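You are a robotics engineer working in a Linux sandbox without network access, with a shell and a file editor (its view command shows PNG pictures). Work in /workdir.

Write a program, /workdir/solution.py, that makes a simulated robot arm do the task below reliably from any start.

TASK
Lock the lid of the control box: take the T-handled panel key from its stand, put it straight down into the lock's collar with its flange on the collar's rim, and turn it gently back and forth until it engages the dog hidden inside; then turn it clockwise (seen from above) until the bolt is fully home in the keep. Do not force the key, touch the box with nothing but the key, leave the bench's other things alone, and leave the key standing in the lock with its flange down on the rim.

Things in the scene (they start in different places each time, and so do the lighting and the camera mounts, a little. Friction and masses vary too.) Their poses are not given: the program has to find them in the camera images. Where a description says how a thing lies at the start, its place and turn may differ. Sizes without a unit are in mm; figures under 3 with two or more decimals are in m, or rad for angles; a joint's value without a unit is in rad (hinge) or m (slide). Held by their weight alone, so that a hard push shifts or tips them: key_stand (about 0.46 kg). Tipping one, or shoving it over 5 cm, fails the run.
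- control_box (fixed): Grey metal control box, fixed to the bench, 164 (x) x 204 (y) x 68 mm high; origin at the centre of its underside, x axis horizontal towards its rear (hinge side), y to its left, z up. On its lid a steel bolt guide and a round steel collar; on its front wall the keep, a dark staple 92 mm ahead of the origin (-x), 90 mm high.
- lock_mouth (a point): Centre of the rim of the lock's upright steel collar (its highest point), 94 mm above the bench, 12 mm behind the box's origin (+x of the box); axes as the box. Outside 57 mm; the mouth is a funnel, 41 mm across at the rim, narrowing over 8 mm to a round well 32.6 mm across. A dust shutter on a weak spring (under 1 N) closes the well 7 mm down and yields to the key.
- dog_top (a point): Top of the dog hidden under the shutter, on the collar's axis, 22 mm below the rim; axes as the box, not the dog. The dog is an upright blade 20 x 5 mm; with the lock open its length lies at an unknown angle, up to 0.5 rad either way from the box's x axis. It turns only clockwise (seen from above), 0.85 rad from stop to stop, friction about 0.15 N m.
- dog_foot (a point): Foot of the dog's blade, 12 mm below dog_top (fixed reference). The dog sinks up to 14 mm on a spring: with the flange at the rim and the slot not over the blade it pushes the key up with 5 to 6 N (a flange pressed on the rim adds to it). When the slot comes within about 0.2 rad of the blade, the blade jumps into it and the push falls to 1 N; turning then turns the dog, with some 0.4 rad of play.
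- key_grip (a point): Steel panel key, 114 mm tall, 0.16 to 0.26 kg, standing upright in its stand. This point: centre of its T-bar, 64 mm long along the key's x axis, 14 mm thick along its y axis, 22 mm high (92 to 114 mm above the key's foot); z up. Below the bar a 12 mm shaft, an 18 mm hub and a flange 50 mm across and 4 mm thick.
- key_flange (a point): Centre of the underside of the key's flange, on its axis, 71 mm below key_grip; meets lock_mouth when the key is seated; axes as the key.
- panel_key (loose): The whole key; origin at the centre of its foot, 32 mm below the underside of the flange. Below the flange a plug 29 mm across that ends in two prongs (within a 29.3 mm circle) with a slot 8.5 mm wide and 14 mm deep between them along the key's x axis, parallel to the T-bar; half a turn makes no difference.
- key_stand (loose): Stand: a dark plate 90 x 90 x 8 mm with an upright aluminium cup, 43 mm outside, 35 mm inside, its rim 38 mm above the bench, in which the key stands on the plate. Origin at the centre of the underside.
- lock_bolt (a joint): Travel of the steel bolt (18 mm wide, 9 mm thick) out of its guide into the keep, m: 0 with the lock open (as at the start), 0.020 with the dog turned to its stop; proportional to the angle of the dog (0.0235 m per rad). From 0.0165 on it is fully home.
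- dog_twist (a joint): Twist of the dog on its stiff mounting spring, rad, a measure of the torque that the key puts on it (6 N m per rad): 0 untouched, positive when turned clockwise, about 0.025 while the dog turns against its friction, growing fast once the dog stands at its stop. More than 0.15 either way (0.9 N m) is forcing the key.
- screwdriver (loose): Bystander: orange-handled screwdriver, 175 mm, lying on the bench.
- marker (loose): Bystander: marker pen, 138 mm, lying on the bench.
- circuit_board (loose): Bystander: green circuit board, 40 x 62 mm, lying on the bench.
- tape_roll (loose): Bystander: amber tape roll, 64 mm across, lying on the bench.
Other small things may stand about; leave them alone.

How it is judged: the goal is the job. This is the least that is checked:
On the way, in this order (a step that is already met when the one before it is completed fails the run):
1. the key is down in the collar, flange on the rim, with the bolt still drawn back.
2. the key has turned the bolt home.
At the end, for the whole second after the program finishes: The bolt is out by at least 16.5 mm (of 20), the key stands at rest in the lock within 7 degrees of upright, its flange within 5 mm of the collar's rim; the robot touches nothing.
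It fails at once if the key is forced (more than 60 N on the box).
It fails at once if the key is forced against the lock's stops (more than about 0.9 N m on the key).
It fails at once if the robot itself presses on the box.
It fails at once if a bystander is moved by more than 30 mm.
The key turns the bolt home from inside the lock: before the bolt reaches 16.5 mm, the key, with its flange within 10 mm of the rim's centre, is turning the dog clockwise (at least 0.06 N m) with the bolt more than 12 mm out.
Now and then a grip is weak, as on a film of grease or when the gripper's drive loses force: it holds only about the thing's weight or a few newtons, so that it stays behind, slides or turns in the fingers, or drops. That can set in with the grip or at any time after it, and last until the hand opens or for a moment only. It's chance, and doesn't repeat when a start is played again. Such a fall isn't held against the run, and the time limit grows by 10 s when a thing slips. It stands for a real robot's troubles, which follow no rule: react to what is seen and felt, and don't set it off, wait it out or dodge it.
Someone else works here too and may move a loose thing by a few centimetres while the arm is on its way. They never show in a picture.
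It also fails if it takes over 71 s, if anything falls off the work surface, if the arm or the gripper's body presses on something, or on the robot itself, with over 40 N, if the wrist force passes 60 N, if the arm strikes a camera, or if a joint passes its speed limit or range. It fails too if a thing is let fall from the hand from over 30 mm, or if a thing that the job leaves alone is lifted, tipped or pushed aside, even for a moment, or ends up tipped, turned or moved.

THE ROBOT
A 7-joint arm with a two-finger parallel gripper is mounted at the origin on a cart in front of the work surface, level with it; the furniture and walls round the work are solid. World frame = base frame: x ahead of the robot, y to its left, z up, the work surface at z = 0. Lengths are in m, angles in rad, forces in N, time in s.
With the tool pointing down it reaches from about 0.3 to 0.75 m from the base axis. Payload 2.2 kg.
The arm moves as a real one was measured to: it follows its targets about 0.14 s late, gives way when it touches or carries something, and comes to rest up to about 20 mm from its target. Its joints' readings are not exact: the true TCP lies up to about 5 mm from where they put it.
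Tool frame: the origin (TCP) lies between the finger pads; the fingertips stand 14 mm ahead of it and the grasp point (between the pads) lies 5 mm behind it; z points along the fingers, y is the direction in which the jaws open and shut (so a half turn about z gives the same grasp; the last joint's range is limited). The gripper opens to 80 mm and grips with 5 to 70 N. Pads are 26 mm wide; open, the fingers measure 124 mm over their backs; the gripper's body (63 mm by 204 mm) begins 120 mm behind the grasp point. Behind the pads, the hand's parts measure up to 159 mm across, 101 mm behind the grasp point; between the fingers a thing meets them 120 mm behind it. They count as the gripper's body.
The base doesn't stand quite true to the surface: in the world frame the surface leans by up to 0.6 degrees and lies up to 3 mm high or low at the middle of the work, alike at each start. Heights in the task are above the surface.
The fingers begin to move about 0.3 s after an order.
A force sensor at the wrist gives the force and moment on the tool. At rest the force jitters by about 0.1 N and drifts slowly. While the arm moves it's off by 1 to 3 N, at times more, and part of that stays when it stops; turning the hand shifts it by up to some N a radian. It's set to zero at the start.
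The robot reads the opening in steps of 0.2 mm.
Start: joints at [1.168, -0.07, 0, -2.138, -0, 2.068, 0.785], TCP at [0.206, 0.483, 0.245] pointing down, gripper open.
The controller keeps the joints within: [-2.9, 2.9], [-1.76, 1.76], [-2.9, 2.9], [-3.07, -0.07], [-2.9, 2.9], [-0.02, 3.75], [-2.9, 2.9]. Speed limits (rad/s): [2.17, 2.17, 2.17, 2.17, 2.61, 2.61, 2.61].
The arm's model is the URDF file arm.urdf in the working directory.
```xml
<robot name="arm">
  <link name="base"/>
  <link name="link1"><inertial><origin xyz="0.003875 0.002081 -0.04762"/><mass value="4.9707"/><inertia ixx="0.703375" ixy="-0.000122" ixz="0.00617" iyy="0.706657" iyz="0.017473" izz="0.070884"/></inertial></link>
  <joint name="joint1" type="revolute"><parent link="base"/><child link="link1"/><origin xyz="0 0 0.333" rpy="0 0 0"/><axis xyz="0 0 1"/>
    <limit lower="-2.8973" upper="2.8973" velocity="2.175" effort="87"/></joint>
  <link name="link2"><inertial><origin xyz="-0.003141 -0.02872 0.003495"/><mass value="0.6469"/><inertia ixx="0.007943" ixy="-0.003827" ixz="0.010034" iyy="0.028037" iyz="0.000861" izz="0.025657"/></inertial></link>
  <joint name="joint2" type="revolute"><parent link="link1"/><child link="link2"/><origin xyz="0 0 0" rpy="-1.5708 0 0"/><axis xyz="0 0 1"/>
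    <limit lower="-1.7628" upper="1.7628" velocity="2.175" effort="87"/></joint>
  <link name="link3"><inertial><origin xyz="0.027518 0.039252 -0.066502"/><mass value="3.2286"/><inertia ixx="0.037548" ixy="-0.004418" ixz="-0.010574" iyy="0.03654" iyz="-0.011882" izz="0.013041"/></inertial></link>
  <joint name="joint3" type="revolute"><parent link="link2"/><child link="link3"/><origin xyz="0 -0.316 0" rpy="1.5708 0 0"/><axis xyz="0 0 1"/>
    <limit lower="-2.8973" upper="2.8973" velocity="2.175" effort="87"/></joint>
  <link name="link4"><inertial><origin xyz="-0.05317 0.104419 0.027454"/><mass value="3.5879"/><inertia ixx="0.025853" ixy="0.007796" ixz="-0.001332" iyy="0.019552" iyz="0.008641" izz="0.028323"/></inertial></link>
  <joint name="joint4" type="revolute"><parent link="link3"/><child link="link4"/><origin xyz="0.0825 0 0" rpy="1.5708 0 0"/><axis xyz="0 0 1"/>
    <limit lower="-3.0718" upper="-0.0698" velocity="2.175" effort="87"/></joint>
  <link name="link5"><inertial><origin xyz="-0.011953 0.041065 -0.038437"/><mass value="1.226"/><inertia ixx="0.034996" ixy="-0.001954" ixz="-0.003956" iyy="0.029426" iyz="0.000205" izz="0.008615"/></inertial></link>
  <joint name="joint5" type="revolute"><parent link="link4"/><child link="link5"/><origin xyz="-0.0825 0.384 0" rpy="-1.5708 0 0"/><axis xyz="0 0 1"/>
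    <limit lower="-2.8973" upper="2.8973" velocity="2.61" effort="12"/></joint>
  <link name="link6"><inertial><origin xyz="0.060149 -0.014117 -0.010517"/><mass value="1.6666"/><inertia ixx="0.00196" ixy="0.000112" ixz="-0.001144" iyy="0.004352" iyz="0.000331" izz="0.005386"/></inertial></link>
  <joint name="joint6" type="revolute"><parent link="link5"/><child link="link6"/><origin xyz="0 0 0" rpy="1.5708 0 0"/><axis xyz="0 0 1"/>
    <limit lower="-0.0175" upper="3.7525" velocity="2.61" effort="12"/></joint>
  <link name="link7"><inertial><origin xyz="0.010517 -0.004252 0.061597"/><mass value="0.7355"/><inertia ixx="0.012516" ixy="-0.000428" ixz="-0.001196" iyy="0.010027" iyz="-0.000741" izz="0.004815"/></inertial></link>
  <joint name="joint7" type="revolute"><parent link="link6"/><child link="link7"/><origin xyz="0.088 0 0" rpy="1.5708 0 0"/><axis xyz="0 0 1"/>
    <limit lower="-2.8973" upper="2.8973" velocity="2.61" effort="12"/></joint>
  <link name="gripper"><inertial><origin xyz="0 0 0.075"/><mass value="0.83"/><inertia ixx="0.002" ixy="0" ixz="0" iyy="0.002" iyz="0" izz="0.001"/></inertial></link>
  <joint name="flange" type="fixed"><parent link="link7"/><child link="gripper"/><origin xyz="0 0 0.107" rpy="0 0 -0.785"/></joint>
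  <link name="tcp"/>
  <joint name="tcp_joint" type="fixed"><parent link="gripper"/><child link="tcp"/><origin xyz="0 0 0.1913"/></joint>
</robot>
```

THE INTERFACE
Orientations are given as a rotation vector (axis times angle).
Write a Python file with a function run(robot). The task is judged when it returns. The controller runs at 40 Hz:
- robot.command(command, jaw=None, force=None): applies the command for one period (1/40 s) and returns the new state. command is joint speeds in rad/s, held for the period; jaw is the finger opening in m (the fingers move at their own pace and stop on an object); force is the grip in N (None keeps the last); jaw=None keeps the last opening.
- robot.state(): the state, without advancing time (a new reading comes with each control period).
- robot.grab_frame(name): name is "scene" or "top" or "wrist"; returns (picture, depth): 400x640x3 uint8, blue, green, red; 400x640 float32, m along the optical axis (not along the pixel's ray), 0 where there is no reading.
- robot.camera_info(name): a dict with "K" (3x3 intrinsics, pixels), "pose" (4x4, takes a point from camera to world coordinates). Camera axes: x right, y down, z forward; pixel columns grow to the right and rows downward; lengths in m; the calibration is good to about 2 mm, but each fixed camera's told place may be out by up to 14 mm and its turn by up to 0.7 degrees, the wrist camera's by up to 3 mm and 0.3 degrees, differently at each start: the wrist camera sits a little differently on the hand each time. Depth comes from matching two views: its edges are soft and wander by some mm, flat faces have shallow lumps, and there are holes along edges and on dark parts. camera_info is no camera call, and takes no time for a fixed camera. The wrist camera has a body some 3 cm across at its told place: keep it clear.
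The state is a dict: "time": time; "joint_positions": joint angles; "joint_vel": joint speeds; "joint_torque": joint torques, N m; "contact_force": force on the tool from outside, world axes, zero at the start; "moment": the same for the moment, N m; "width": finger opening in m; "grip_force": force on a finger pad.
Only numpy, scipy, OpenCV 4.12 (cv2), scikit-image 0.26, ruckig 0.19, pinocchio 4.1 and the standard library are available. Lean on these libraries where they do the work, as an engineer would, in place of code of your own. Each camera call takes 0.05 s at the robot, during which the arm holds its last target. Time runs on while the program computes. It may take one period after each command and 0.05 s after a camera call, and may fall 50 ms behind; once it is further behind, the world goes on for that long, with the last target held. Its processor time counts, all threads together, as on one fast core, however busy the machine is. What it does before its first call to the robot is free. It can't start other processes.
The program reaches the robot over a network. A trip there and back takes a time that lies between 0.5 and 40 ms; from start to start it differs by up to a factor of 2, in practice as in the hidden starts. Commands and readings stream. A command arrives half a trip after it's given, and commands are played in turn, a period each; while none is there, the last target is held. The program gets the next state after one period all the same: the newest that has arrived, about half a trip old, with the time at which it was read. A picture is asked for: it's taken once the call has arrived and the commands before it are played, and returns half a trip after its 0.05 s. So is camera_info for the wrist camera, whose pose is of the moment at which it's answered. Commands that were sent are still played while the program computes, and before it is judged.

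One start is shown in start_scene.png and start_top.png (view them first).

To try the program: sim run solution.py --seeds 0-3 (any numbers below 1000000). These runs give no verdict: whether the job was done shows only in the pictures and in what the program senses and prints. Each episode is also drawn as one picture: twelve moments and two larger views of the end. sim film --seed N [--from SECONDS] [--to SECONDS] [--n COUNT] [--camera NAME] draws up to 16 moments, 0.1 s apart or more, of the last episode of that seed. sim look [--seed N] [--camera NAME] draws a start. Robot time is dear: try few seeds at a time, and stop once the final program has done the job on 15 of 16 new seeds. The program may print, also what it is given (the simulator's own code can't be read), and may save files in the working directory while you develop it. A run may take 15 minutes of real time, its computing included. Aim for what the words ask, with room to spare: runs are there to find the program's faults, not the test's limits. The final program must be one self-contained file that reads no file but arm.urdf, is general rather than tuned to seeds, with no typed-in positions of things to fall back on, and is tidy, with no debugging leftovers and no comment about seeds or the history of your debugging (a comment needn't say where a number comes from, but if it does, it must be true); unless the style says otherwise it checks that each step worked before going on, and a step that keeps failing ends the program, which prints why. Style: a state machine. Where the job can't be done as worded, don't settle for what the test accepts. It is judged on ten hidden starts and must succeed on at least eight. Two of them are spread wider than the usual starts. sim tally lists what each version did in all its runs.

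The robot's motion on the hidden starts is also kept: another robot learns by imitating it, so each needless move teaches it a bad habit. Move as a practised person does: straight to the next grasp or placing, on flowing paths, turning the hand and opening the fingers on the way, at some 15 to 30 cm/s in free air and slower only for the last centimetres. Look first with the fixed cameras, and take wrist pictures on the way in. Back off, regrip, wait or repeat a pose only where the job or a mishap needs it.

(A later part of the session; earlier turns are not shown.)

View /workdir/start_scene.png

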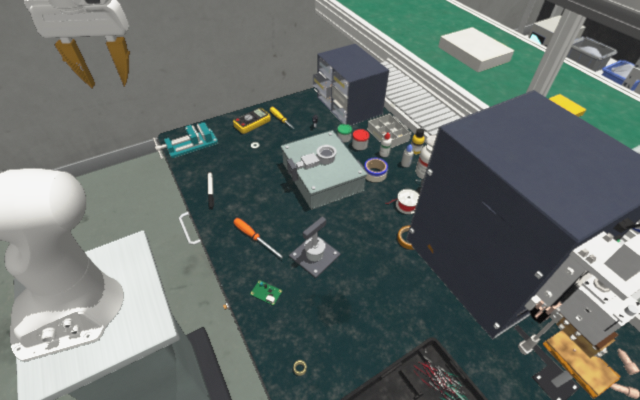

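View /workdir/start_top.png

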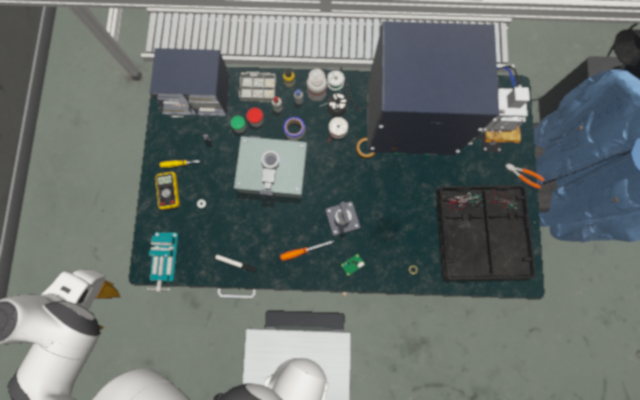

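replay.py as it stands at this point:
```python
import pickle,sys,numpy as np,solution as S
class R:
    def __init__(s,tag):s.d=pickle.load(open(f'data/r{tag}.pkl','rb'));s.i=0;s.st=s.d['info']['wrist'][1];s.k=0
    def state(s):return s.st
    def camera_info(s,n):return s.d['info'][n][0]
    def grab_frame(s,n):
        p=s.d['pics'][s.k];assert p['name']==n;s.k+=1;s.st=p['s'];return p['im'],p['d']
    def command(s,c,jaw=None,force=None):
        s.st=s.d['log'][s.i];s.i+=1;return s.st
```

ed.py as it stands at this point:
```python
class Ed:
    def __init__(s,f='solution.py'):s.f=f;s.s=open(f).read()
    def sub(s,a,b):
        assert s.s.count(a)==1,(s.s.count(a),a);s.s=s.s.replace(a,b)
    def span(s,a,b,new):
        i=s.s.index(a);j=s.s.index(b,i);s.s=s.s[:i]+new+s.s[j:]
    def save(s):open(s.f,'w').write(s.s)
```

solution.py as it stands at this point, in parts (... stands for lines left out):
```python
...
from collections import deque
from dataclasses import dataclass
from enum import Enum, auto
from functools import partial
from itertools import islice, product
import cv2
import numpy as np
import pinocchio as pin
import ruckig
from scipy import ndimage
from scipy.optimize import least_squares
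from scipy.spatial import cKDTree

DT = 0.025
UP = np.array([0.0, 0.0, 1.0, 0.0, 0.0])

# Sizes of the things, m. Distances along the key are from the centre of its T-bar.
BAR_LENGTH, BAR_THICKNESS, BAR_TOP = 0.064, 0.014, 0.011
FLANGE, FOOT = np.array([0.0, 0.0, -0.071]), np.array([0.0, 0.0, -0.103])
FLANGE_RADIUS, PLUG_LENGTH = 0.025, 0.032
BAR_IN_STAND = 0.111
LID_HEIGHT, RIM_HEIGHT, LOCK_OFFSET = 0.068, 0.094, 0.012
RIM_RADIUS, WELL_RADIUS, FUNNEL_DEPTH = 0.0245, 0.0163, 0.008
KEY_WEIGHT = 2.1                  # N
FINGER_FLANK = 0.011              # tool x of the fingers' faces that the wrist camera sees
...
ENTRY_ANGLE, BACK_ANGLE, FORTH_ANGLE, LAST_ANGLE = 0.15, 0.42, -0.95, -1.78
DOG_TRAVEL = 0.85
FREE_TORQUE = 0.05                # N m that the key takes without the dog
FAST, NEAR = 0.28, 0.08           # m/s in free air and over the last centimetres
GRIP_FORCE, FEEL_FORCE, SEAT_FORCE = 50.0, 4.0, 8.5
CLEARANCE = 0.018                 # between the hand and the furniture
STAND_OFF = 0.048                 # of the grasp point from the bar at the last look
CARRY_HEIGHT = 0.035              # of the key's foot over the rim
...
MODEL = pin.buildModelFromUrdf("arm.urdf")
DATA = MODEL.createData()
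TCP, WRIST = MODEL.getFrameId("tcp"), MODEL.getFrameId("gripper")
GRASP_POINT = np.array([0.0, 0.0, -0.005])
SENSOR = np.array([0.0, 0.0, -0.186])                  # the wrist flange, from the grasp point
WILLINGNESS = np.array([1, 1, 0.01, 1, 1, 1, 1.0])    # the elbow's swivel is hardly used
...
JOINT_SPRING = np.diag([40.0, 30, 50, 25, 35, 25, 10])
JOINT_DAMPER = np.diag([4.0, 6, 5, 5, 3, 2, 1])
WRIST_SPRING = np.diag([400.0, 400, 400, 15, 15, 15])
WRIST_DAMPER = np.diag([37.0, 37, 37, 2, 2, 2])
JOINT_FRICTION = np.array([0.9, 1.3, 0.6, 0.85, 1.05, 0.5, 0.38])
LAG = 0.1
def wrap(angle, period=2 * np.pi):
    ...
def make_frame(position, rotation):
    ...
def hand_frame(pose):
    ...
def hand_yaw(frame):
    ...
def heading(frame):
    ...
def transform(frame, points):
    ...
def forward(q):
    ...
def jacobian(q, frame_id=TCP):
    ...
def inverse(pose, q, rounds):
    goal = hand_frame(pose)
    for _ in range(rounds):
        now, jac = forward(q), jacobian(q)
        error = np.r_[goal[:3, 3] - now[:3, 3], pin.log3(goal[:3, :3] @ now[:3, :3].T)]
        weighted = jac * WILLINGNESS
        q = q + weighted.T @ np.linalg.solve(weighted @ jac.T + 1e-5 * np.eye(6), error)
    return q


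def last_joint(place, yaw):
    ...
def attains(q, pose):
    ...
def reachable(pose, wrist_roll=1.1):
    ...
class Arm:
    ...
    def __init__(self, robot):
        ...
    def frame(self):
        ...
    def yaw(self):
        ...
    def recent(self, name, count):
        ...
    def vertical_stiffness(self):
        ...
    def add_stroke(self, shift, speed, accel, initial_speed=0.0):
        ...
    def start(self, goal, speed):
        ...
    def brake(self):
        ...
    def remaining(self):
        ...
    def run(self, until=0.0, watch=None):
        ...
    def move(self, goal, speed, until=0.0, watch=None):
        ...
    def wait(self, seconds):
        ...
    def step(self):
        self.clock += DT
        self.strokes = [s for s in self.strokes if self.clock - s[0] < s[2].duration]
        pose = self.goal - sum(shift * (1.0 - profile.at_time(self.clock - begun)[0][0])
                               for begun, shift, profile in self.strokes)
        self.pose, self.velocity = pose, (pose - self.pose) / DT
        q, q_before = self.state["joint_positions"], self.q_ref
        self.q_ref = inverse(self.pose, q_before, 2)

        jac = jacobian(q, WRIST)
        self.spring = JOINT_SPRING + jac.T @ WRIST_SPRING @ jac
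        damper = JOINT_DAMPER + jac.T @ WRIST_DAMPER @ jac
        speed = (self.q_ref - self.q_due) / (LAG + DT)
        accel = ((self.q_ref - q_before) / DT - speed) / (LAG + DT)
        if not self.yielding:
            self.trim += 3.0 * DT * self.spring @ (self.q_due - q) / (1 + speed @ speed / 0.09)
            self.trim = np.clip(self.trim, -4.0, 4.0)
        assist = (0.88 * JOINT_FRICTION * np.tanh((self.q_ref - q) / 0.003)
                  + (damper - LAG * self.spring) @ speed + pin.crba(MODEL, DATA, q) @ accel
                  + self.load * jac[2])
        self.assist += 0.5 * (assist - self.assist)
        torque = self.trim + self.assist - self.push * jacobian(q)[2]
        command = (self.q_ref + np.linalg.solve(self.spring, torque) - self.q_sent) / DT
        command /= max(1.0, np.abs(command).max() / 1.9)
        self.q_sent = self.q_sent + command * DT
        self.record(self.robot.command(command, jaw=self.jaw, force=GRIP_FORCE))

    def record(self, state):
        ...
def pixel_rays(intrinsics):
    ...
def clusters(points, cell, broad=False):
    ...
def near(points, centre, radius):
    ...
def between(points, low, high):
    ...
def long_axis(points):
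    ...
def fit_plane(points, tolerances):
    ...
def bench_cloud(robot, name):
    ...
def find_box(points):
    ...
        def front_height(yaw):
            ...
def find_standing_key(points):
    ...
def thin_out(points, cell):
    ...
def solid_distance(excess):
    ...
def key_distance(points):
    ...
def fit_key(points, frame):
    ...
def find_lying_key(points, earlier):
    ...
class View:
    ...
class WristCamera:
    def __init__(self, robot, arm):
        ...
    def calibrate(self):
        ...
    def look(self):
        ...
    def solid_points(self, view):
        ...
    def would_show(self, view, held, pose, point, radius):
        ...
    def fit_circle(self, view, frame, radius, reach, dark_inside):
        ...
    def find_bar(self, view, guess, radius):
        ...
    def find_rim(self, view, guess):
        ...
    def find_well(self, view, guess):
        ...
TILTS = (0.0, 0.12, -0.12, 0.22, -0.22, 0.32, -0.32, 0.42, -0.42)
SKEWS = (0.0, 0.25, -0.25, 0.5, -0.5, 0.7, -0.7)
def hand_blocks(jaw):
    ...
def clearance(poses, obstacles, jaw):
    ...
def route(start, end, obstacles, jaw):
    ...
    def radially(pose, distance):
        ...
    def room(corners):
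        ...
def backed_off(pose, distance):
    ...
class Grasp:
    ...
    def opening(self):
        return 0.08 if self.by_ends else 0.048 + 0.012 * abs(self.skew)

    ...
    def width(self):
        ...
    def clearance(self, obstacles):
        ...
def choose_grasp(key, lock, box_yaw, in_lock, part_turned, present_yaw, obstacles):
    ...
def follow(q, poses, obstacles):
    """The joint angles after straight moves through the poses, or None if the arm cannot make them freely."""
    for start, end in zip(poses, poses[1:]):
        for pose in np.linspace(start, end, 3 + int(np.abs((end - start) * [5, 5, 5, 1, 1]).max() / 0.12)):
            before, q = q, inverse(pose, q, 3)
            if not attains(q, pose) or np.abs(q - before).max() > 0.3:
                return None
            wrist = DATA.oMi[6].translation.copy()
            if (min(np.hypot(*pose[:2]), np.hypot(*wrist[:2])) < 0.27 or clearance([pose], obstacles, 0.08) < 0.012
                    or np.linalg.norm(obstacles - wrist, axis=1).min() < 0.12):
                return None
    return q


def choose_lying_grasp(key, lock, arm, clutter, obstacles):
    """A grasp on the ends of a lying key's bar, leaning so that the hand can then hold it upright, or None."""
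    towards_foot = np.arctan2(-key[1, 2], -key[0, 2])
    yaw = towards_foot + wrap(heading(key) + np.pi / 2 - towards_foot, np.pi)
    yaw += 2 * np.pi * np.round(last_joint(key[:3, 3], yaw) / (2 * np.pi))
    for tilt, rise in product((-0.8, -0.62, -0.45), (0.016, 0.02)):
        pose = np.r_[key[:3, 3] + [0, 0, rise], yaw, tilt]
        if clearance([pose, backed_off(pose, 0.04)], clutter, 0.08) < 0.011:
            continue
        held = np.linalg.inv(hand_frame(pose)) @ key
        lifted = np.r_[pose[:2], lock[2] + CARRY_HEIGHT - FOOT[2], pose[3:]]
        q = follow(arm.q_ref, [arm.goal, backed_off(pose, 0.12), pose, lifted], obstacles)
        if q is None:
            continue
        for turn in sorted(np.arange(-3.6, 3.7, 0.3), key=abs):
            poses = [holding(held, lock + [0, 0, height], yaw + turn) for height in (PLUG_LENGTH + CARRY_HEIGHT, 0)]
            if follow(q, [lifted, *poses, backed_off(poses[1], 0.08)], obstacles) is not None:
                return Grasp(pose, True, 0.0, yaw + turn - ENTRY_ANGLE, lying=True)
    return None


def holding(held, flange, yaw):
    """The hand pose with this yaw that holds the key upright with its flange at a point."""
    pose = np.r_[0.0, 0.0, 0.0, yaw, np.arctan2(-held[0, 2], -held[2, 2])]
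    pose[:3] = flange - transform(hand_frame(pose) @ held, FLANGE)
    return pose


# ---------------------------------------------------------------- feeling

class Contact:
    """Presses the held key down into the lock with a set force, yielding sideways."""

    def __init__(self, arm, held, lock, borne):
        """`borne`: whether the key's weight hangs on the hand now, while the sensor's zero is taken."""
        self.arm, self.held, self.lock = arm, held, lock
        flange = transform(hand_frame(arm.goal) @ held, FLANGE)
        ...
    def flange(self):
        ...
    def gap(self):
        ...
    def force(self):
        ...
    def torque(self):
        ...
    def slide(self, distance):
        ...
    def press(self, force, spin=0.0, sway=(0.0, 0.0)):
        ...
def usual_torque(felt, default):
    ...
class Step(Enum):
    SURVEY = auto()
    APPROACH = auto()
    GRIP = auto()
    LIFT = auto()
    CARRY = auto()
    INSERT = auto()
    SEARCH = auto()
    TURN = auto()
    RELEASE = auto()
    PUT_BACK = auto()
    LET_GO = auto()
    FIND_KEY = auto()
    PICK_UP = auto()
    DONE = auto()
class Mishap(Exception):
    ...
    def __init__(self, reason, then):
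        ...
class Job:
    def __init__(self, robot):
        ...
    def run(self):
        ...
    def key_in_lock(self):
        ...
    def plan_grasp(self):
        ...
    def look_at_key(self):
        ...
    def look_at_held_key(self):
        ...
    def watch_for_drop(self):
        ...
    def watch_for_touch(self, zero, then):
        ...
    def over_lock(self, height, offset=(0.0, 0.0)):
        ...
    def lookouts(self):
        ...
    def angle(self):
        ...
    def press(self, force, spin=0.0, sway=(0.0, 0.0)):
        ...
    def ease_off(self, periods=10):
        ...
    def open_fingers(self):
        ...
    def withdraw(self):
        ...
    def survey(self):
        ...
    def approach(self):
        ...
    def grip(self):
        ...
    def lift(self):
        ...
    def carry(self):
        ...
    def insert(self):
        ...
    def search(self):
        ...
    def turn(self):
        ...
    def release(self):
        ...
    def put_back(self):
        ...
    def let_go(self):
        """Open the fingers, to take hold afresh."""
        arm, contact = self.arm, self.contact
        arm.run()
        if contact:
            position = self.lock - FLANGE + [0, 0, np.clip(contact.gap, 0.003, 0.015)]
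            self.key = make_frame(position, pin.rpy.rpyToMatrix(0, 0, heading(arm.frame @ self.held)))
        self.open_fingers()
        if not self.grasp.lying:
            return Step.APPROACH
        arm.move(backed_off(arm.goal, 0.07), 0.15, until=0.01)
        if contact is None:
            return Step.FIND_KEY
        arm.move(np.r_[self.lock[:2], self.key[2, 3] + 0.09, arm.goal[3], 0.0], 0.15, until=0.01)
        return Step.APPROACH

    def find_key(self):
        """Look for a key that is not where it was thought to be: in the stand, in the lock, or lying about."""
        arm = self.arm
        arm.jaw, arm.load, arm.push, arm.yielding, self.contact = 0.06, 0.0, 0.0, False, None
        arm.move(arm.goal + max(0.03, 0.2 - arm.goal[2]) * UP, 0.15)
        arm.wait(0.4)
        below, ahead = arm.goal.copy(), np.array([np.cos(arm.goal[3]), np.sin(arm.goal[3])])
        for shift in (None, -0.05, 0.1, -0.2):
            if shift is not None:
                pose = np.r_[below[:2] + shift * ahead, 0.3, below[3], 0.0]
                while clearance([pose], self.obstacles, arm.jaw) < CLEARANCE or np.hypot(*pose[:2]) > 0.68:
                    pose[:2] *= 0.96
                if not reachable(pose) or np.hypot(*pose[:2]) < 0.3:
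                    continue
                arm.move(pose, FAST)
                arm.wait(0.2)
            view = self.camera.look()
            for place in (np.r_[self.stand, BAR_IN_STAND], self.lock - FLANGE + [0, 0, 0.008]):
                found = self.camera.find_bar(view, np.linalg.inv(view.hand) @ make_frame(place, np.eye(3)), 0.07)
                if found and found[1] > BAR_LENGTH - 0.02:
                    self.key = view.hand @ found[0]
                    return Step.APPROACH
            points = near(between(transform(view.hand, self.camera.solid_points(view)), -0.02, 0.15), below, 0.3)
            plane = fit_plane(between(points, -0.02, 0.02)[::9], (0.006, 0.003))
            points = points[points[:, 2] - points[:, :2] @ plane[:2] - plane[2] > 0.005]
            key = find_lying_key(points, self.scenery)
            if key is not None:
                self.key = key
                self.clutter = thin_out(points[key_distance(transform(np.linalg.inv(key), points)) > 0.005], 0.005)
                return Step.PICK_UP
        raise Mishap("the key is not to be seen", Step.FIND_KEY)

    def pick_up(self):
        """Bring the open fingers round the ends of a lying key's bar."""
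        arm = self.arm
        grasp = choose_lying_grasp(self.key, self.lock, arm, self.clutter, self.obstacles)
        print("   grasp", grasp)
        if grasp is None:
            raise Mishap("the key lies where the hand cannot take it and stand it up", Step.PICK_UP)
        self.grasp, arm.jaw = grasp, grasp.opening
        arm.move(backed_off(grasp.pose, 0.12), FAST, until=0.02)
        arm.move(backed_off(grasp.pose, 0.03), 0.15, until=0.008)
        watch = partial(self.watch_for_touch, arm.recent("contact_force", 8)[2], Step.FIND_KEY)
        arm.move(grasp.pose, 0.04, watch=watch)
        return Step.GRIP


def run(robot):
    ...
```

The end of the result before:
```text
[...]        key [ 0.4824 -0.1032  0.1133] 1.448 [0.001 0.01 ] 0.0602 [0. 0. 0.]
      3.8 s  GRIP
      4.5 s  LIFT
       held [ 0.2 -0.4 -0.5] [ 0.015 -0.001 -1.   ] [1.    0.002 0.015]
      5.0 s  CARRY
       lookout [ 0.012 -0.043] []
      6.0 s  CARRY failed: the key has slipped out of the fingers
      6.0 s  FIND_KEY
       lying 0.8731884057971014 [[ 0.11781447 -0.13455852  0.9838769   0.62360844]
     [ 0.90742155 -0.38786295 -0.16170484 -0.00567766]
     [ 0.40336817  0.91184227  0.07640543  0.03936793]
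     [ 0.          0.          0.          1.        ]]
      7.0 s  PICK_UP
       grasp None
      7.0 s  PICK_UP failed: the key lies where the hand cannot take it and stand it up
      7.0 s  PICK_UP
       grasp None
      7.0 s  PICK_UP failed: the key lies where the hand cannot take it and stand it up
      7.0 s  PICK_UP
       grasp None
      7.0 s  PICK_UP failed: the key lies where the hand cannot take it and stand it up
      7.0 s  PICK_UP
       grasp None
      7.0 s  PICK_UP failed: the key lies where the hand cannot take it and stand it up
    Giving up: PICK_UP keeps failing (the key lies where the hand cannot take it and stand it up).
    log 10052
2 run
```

```bash
cd /workdir; python3 - <<'E'
import pickle,cv2,numpy as np
ims=[]
for t in('99105','10052'):
    d=pickle.load(open(f'data/r{t}.pkl','rb'));ims.append(cv2.resize(d['pics'][-1]['im'],None,fx=1.5,fy=1.5))
cv2.imwrite('pics/w.png',np.hstack(ims))
E
cat > a14.py <<'E'
from replay import *
import time
j=S.Job(R('99105'));j.survey();j.approach();j.grip();j.lift()
try:j.carry()
except S.Mishap:j.arm.brake()
j.find_key()
c0,f0=S.clearance,S.follow
def fo(q,p,o):
    r=f0(q,p,o);print(' follow',p[-1].round(2),r is not None);return r
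S.follow=fo
key=j.key
for tilt in(-.8,-.45):
  pose=np.r_[key[:3,3]+[0,0,.016],-1.53,tilt];print(S.clearance([pose],j.clutter,.08),len(j.clutter))
print(S.choose_lying_grasp(j.key,j.lock,j.arm,j.clutter,j.obstacles))
E
python3 a14.py | tail -40
```

View /workdir/pics/w.png

```text
   survey [0.53  0.102 0.094] 0.516 [ 0.478 -0.314  0.111] 1942
   grasp Grasp(pose=array([ 0.47782369, -0.31398834,  0.111     ,  0.31916591,  0.        ]), by_ends=False, skew=0.0, lock_yaw=np.float64(0.5162470195405937), room=np.float64(1.0), lying=False)
   key [ 0.4862 -0.3188  0.1104] -2.827 [0.001 0.   ] 0.0595 [0. 0. 0.]
   key [ 0.4858 -0.319   0.1104] -2.839 [0.002 0.001] 0.0603 [0. 0. 0.]
   circle 0.025 0.64 0.73 0.27 [0.25 0.  ]
   held [ 0.4 -0.2 -1.4] [ 0.004  0.    -1.   ] [-1.    -0.006 -0.004]
   lookout [ 0.007 -0.045] []
   lying 0.98 [[-0.99905684 -0.01970793 -0.03869157  0.50241669]
 [-0.04207586  0.21926618  0.97475739 -0.05224328]
 [-0.01072669  0.97546601 -0.21988861  0.00641484]
 [ 0.          0.          0.          1.        ]]
-0.009440819993927374 2179
-0.005705811466290829 2179
None
```

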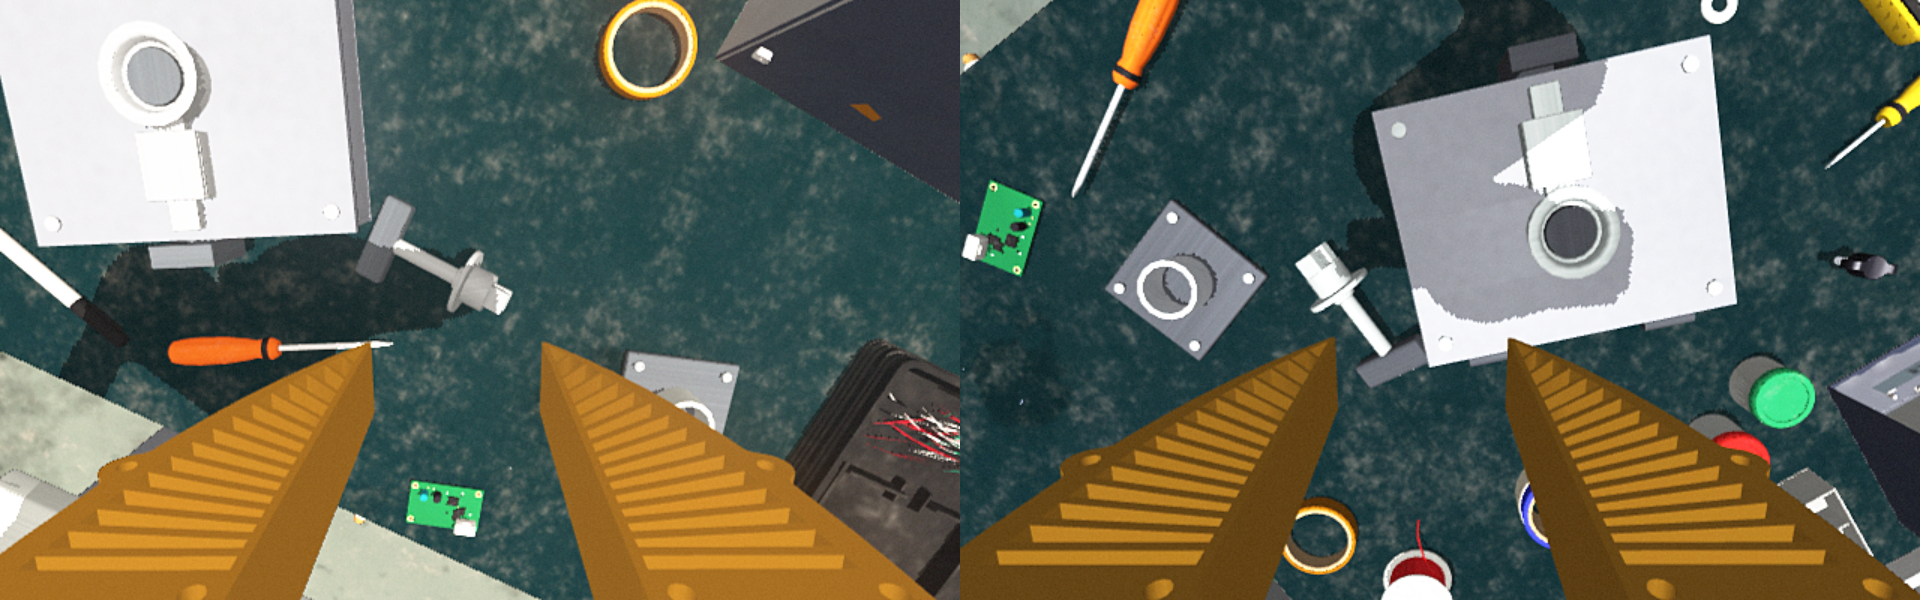

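```bash
cd /workdir; python3 - <<'E'
from ed import Ed
e=Ed()
e.span("def choose_lying_grasp(","def holding(held",'''def choose_lying_grasp(key, lock, arm, clutter, obstacles):
    """A grasp on a lying key's shaft, leaning so that the hand can then hold the key upright, or None."""
    shaft = transform(key, SHAFT)
    yaw = np.arctan2(-key[1, 2], -key[0, 2])
    yaw += 2 * np.pi * np.round(last_joint(shaft, yaw) / (2 * np.pi))
    for tilt, extra_turn in product((-0.8, -0.62, -0.45, -0.3), (0, 2 * np.pi, -2 * np.pi)):
        grasp = Grasp(np.r_[shaft + [0, 0, 0.009], yaw + extra_turn, tilt], False, 0.0, lying=True)
        pose = grasp.pose
        if (abs(last_joint(shaft, pose[3])) > 3.6
                or clearance([pose, backed_off(pose, 0.04)], clutter, grasp.opening) < 0.011):
            continue
        held = np.linalg.inv(hand_frame(pose)) @ key
        lifted = np.r_[pose[:2], lock[2] + CARRY_HEIGHT + 0.066, pose[3:]]
        q = follow(arm.q_ref, [arm.goal, backed_off(pose, 0.14)], obstacles)
        q = q if q is None else follow(q, [backed_off(pose, 0.14), pose, lifted], np.full((1, 3), 9.0))
        for turn in sorted(np.arange(-3.6, 3.7, 0.4), key=abs) if q is not None else ():
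            over, seated = (holding(held, lock + [0, 0, height], pose[3] + turn)
                            for height in (PLUG_LENGTH + CARRY_HEIGHT, 0.0))
            if (reachable(seated, wrist_roll=3.0) and
                    follow(q, [lifted, over, seated, *way_to_upright(seated, lock)], obstacles) is not None):
                grasp.lock_yaw = pose[3] + turn - ENTRY_ANGLE
                return grasp
    return None


def way_to_upright(pose, lock):
    """Poses by which a hand that leans in on the key in the lock gets to look down on it."""
    clear = backed_off(pose, 0.06)
    return [clear, clear + 0.07 * UP, np.r_[lock + [0, 0, 0.17], pose[3], 0.0]]


''')
e.sub("        q = q if q is None else follow(q, [backed_off(pose, 0.14), pose, lifted], np.full((1, 3), 9.0))\n","        q = q if q is None else follow(q, [backed_off(pose, 0.14), pose, lifted], between(obstacles, 0.1, 1.0))\n")
e.sub("clearance([pose], obstacles, 0.08) < 0.012","clearance([pose], obstacles, 0.036) < 0.012")
e.sub("            if (min(np.hypot(*pose[:2]), np.hypot(*wrist[:2])) < 0.27 or clearance","            if (min(np.hypot(*pose[:2]), np.hypot(*wrist[:2])) < 0.27 or wrist[2] < 0.14\n                    or clearance")
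e.sub("FLANGE, FOOT = np.array([0.0, 0.0, -0.071]), np.array([0.0, 0.0, -0.103])","SHAFT, FLANGE, FOOT = (np.array([0.0, 0.0, z]) for z in (-0.037, -0.071, -0.103))")
e.sub("        return 0.08 if self.by_ends else 0.048","        return 0.08 if self.by_ends else 0.036 if self.lying else 0.048")
e.sub("self.lock, arm, self.clutter, self.obstacles)","self.lock, arm, self.clutter,\n                                   np.vstack([self.obstacles, thin_out(between(self.scenery, 0.045, 0.16), 0.015)]))")
e.sub("thin_out(points[key_distance(transform(np.linalg.inv(key), points)) > 0.005], 0.005)","thin_out(points, 0.005)")
e.sub("backed_off(grasp.pose, 0.12), FAST","backed_off(grasp.pose, 0.14), FAST")
e.sub("round the ends of a lying key's bar","round a lying key's shaft")
e.sub('''        arm.move(backed_off(arm.goal, 0.07), 0.15, until=0.01)
        if contact is None:
            return Step.FIND_KEY
        arm.move(np.r_[self.lock[:2], self.key[2, 3] + 0.09, arm.goal[3], 0.0], 0.15, until=0.01)
''','''        if contact is None:
            arm.move(backed_off(arm.goal, 0.06), 0.15, until=0.015)
            return Step.FIND_KEY
        for pose in way_to_upright(arm.goal, self.lock):
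            arm.move(pose, 0.15, until=0.015)
''')
e.sub('''        q = q + weighted.T @ np.linalg.solve(weighted @ jac.T + 1e-5 * np.eye(6), error)
''','''        unswivel = np.array([0, 0, -0.02 * (q[2] - np.clip(q[2], -0.04, 0.04)), 0, 0, 0, 0])
        q = q + unswivel + weighted.T @ np.linalg.solve(weighted @ jac.T + 1e-5 * np.eye(6), error - jac @ unswivel)
''')
e.sub("        self.q_ref = inverse(self.pose, q_before, 2)\n","        self.q_ref = np.clip(inverse(self.pose, q_before, 2),\n                             MODEL.lowerPositionLimit + 0.03, MODEL.upperPositionLimit - 0.03)\n")
e.save()
E
cat > a15.py <<'E'
from replay import *
import time,io,contextlib
with contextlib.redirect_stdout(io.StringIO()):
  j=S.Job(R('99105'));j.survey()
O=np.vstack([j.obstacles,S.thin_out(S.between(j.scenery,.045,.16),.015)]);C=S.thin_out(j.scenery,.008);rng=np.random.default_rng(0);n=0
print(len(O))
class A:pass
for k in range(40):
    p=np.r_[rng.uniform(.42,.62),rng.uniform(-.25,-.06),.009];ax=S.pin.rpy.rpyToMatrix(np.pi/2+.23,0,rng.uniform(-3.14,3.14));key=S.make_frame(p,ax)
    if S.key_distance(S.transform(np.linalg.inv(key),C)).min()<0:continue
    a=A();a.goal=np.r_[p[:2],.26,rng.choice([.3,2.5]),0];a.q_ref=S.inverse(a.goal,np.array([0,.2,0,-2.1,0,2.3,S.last_joint(p,a.goal[3])]),20)
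    t=time.process_time();g=S.choose_lying_grasp(key,j.lock,a,S.between(C,.02,1),O)
    print(p.round(2),'foot dir %.2f'%np.arctan2(-ax[1,2],-ax[0,2]),None if g is None else (g.pose[3:].round(2),round(g.lock_yaw,2)),'%.2f'%(time.process_time()-t))
E
OMP_NUM_THREADS=1 python3 a15.py
```

```text
2817
[ 0.55 -0.2   0.01] foot dir -1.31 (array([-1.31, -0.45]), np.float64(-1.46)) 0.05
[ 0.57 -0.15  0.01] foot dir -1.98 None 0.04
[ 0.58 -0.25  0.01] foot dir -2.47 None 0.06
[ 0.57 -0.22  0.01] foot dir -2.43 None 0.06
[ 0.53 -0.19  0.01] foot dir 1.09 (array([ 1.09, -0.8 ]), np.float64(1.34)) 0.04
[ 0.44 -0.12  0.01] foot dir 2.50 (array([ 2.5 , -0.62]), np.float64(2.35)) 0.04
[ 0.54 -0.18  0.01] foot dir -1.59 (array([-1.59, -0.45]), np.float64(-1.74)) 0.07
[ 0.56 -0.13  0.01] foot dir 2.75 (array([ 2.75, -0.3 ]), np.float64(1.8)) 0.06
[ 0.5  -0.22  0.01] foot dir 2.96 None 0.09
[ 0.48 -0.16  0.01] foot dir -2.27 None 0.04
[ 0.61 -0.18  0.01] foot dir 2.02 None 0.01
[ 0.54 -0.19  0.01] foot dir 0.89 (array([ 0.89, -0.8 ]), np.float64(1.14)) 0.04
[ 0.6  -0.21  0.01] foot dir 2.34 None 0.02
[ 0.59 -0.1   0.01] foot dir -0.07 (array([-0.07, -0.45]), np.float64(1.38)) 0.06
[ 0.6  -0.24  0.01] foot dir 0.54 (array([ 0.54, -0.8 ]), np.float64(1.19)) 0.05
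[ 0.51 -0.1   0.01] foot dir -0.12 (array([-0.12, -0.3 ]), np.float64(1.33)) 0.05
[ 0.43 -0.17  0.01] foot dir -0.32 (array([-0.32, -0.3 ]), np.float64(-1.67)) 0.06
[ 0.54 -0.19  0.01] foot dir 2.65 (array([ 2.65, -0.3 ]), np.float64(1.7)) 0.08
[ 0.44 -0.13  0.01] foot dir -2.03 None 0.03
[ 0.61 -0.16  0.01] foot dir 1.10 (array([ 1.1, -0.8]), np.float64(0.95)) 0.03
[ 0.54 -0.06  0.01] foot dir -1.89 None 0.03
[ 0.57 -0.16  0.01] foot dir 1.75 (array([ 1.75, -0.45]), np.float64(1.6)) 0.06
[ 0.58 -0.17  0.01] foot dir 3.04 None 0.05
[ 0.61 -0.23  0.01] foot dir 3.01 None 0.01
[ 0.61 -0.07  0.01] foot dir -1.48 (array([-1.48, -0.45]), np.float64(-1.63)) 0.04
[ 0.62 -0.07  0.01] foot dir -0.63 (array([-0.63, -0.45]), np.float64(-1.98)) 0.07
[ 0.61 -0.08  0.01] foot dir -2.69 None 0.09
[ 0.47 -0.1   0.01] foot dir -2.05 None 0.03
[ 0.47 -0.15  0.01] foot dir 1.21 (array([ 1.21, -0.8 ]), np.float64(1.06)) 0.03
[ 0.43 -0.11  0.01] foot dir 2.29 (array([ 2.29, -0.8 ]), np.float64(2.14)) 0.03
[ 0.43 -0.11  0.01] foot dir -1.47 (array([-1.47, -0.3 ]), np.float64(-1.62)) 0.04
[ 0.52 -0.07  0.01] foot dir -1.15 (array([-1.15, -0.45]), np.float64(-1.7)) 0.06
[ 0.59 -0.24  0.01] foot dir 0.59 (array([ 0.59, -0.8 ]), np.float64(1.24)) 0.04
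[ 0.47 -0.08  0.01] foot dir -0.15 (array([-0.15, -0.3 ]), np.float64(-1.5)) 0.05
[ 0.44 -0.2   0.01] foot dir 2.11 (array([ 2.11, -0.8 ]), np.float64(1.96)) 0.02
[ 0.58 -0.14  0.01] foot dir 0.24 (array([ 0.24, -0.62]), np.float64(1.29)) 0.09
[ 0.5  -0.09  0.01] foot dir 2.37 (array([ 2.37, -0.45]), np.float64(2.22)) 0.03
```

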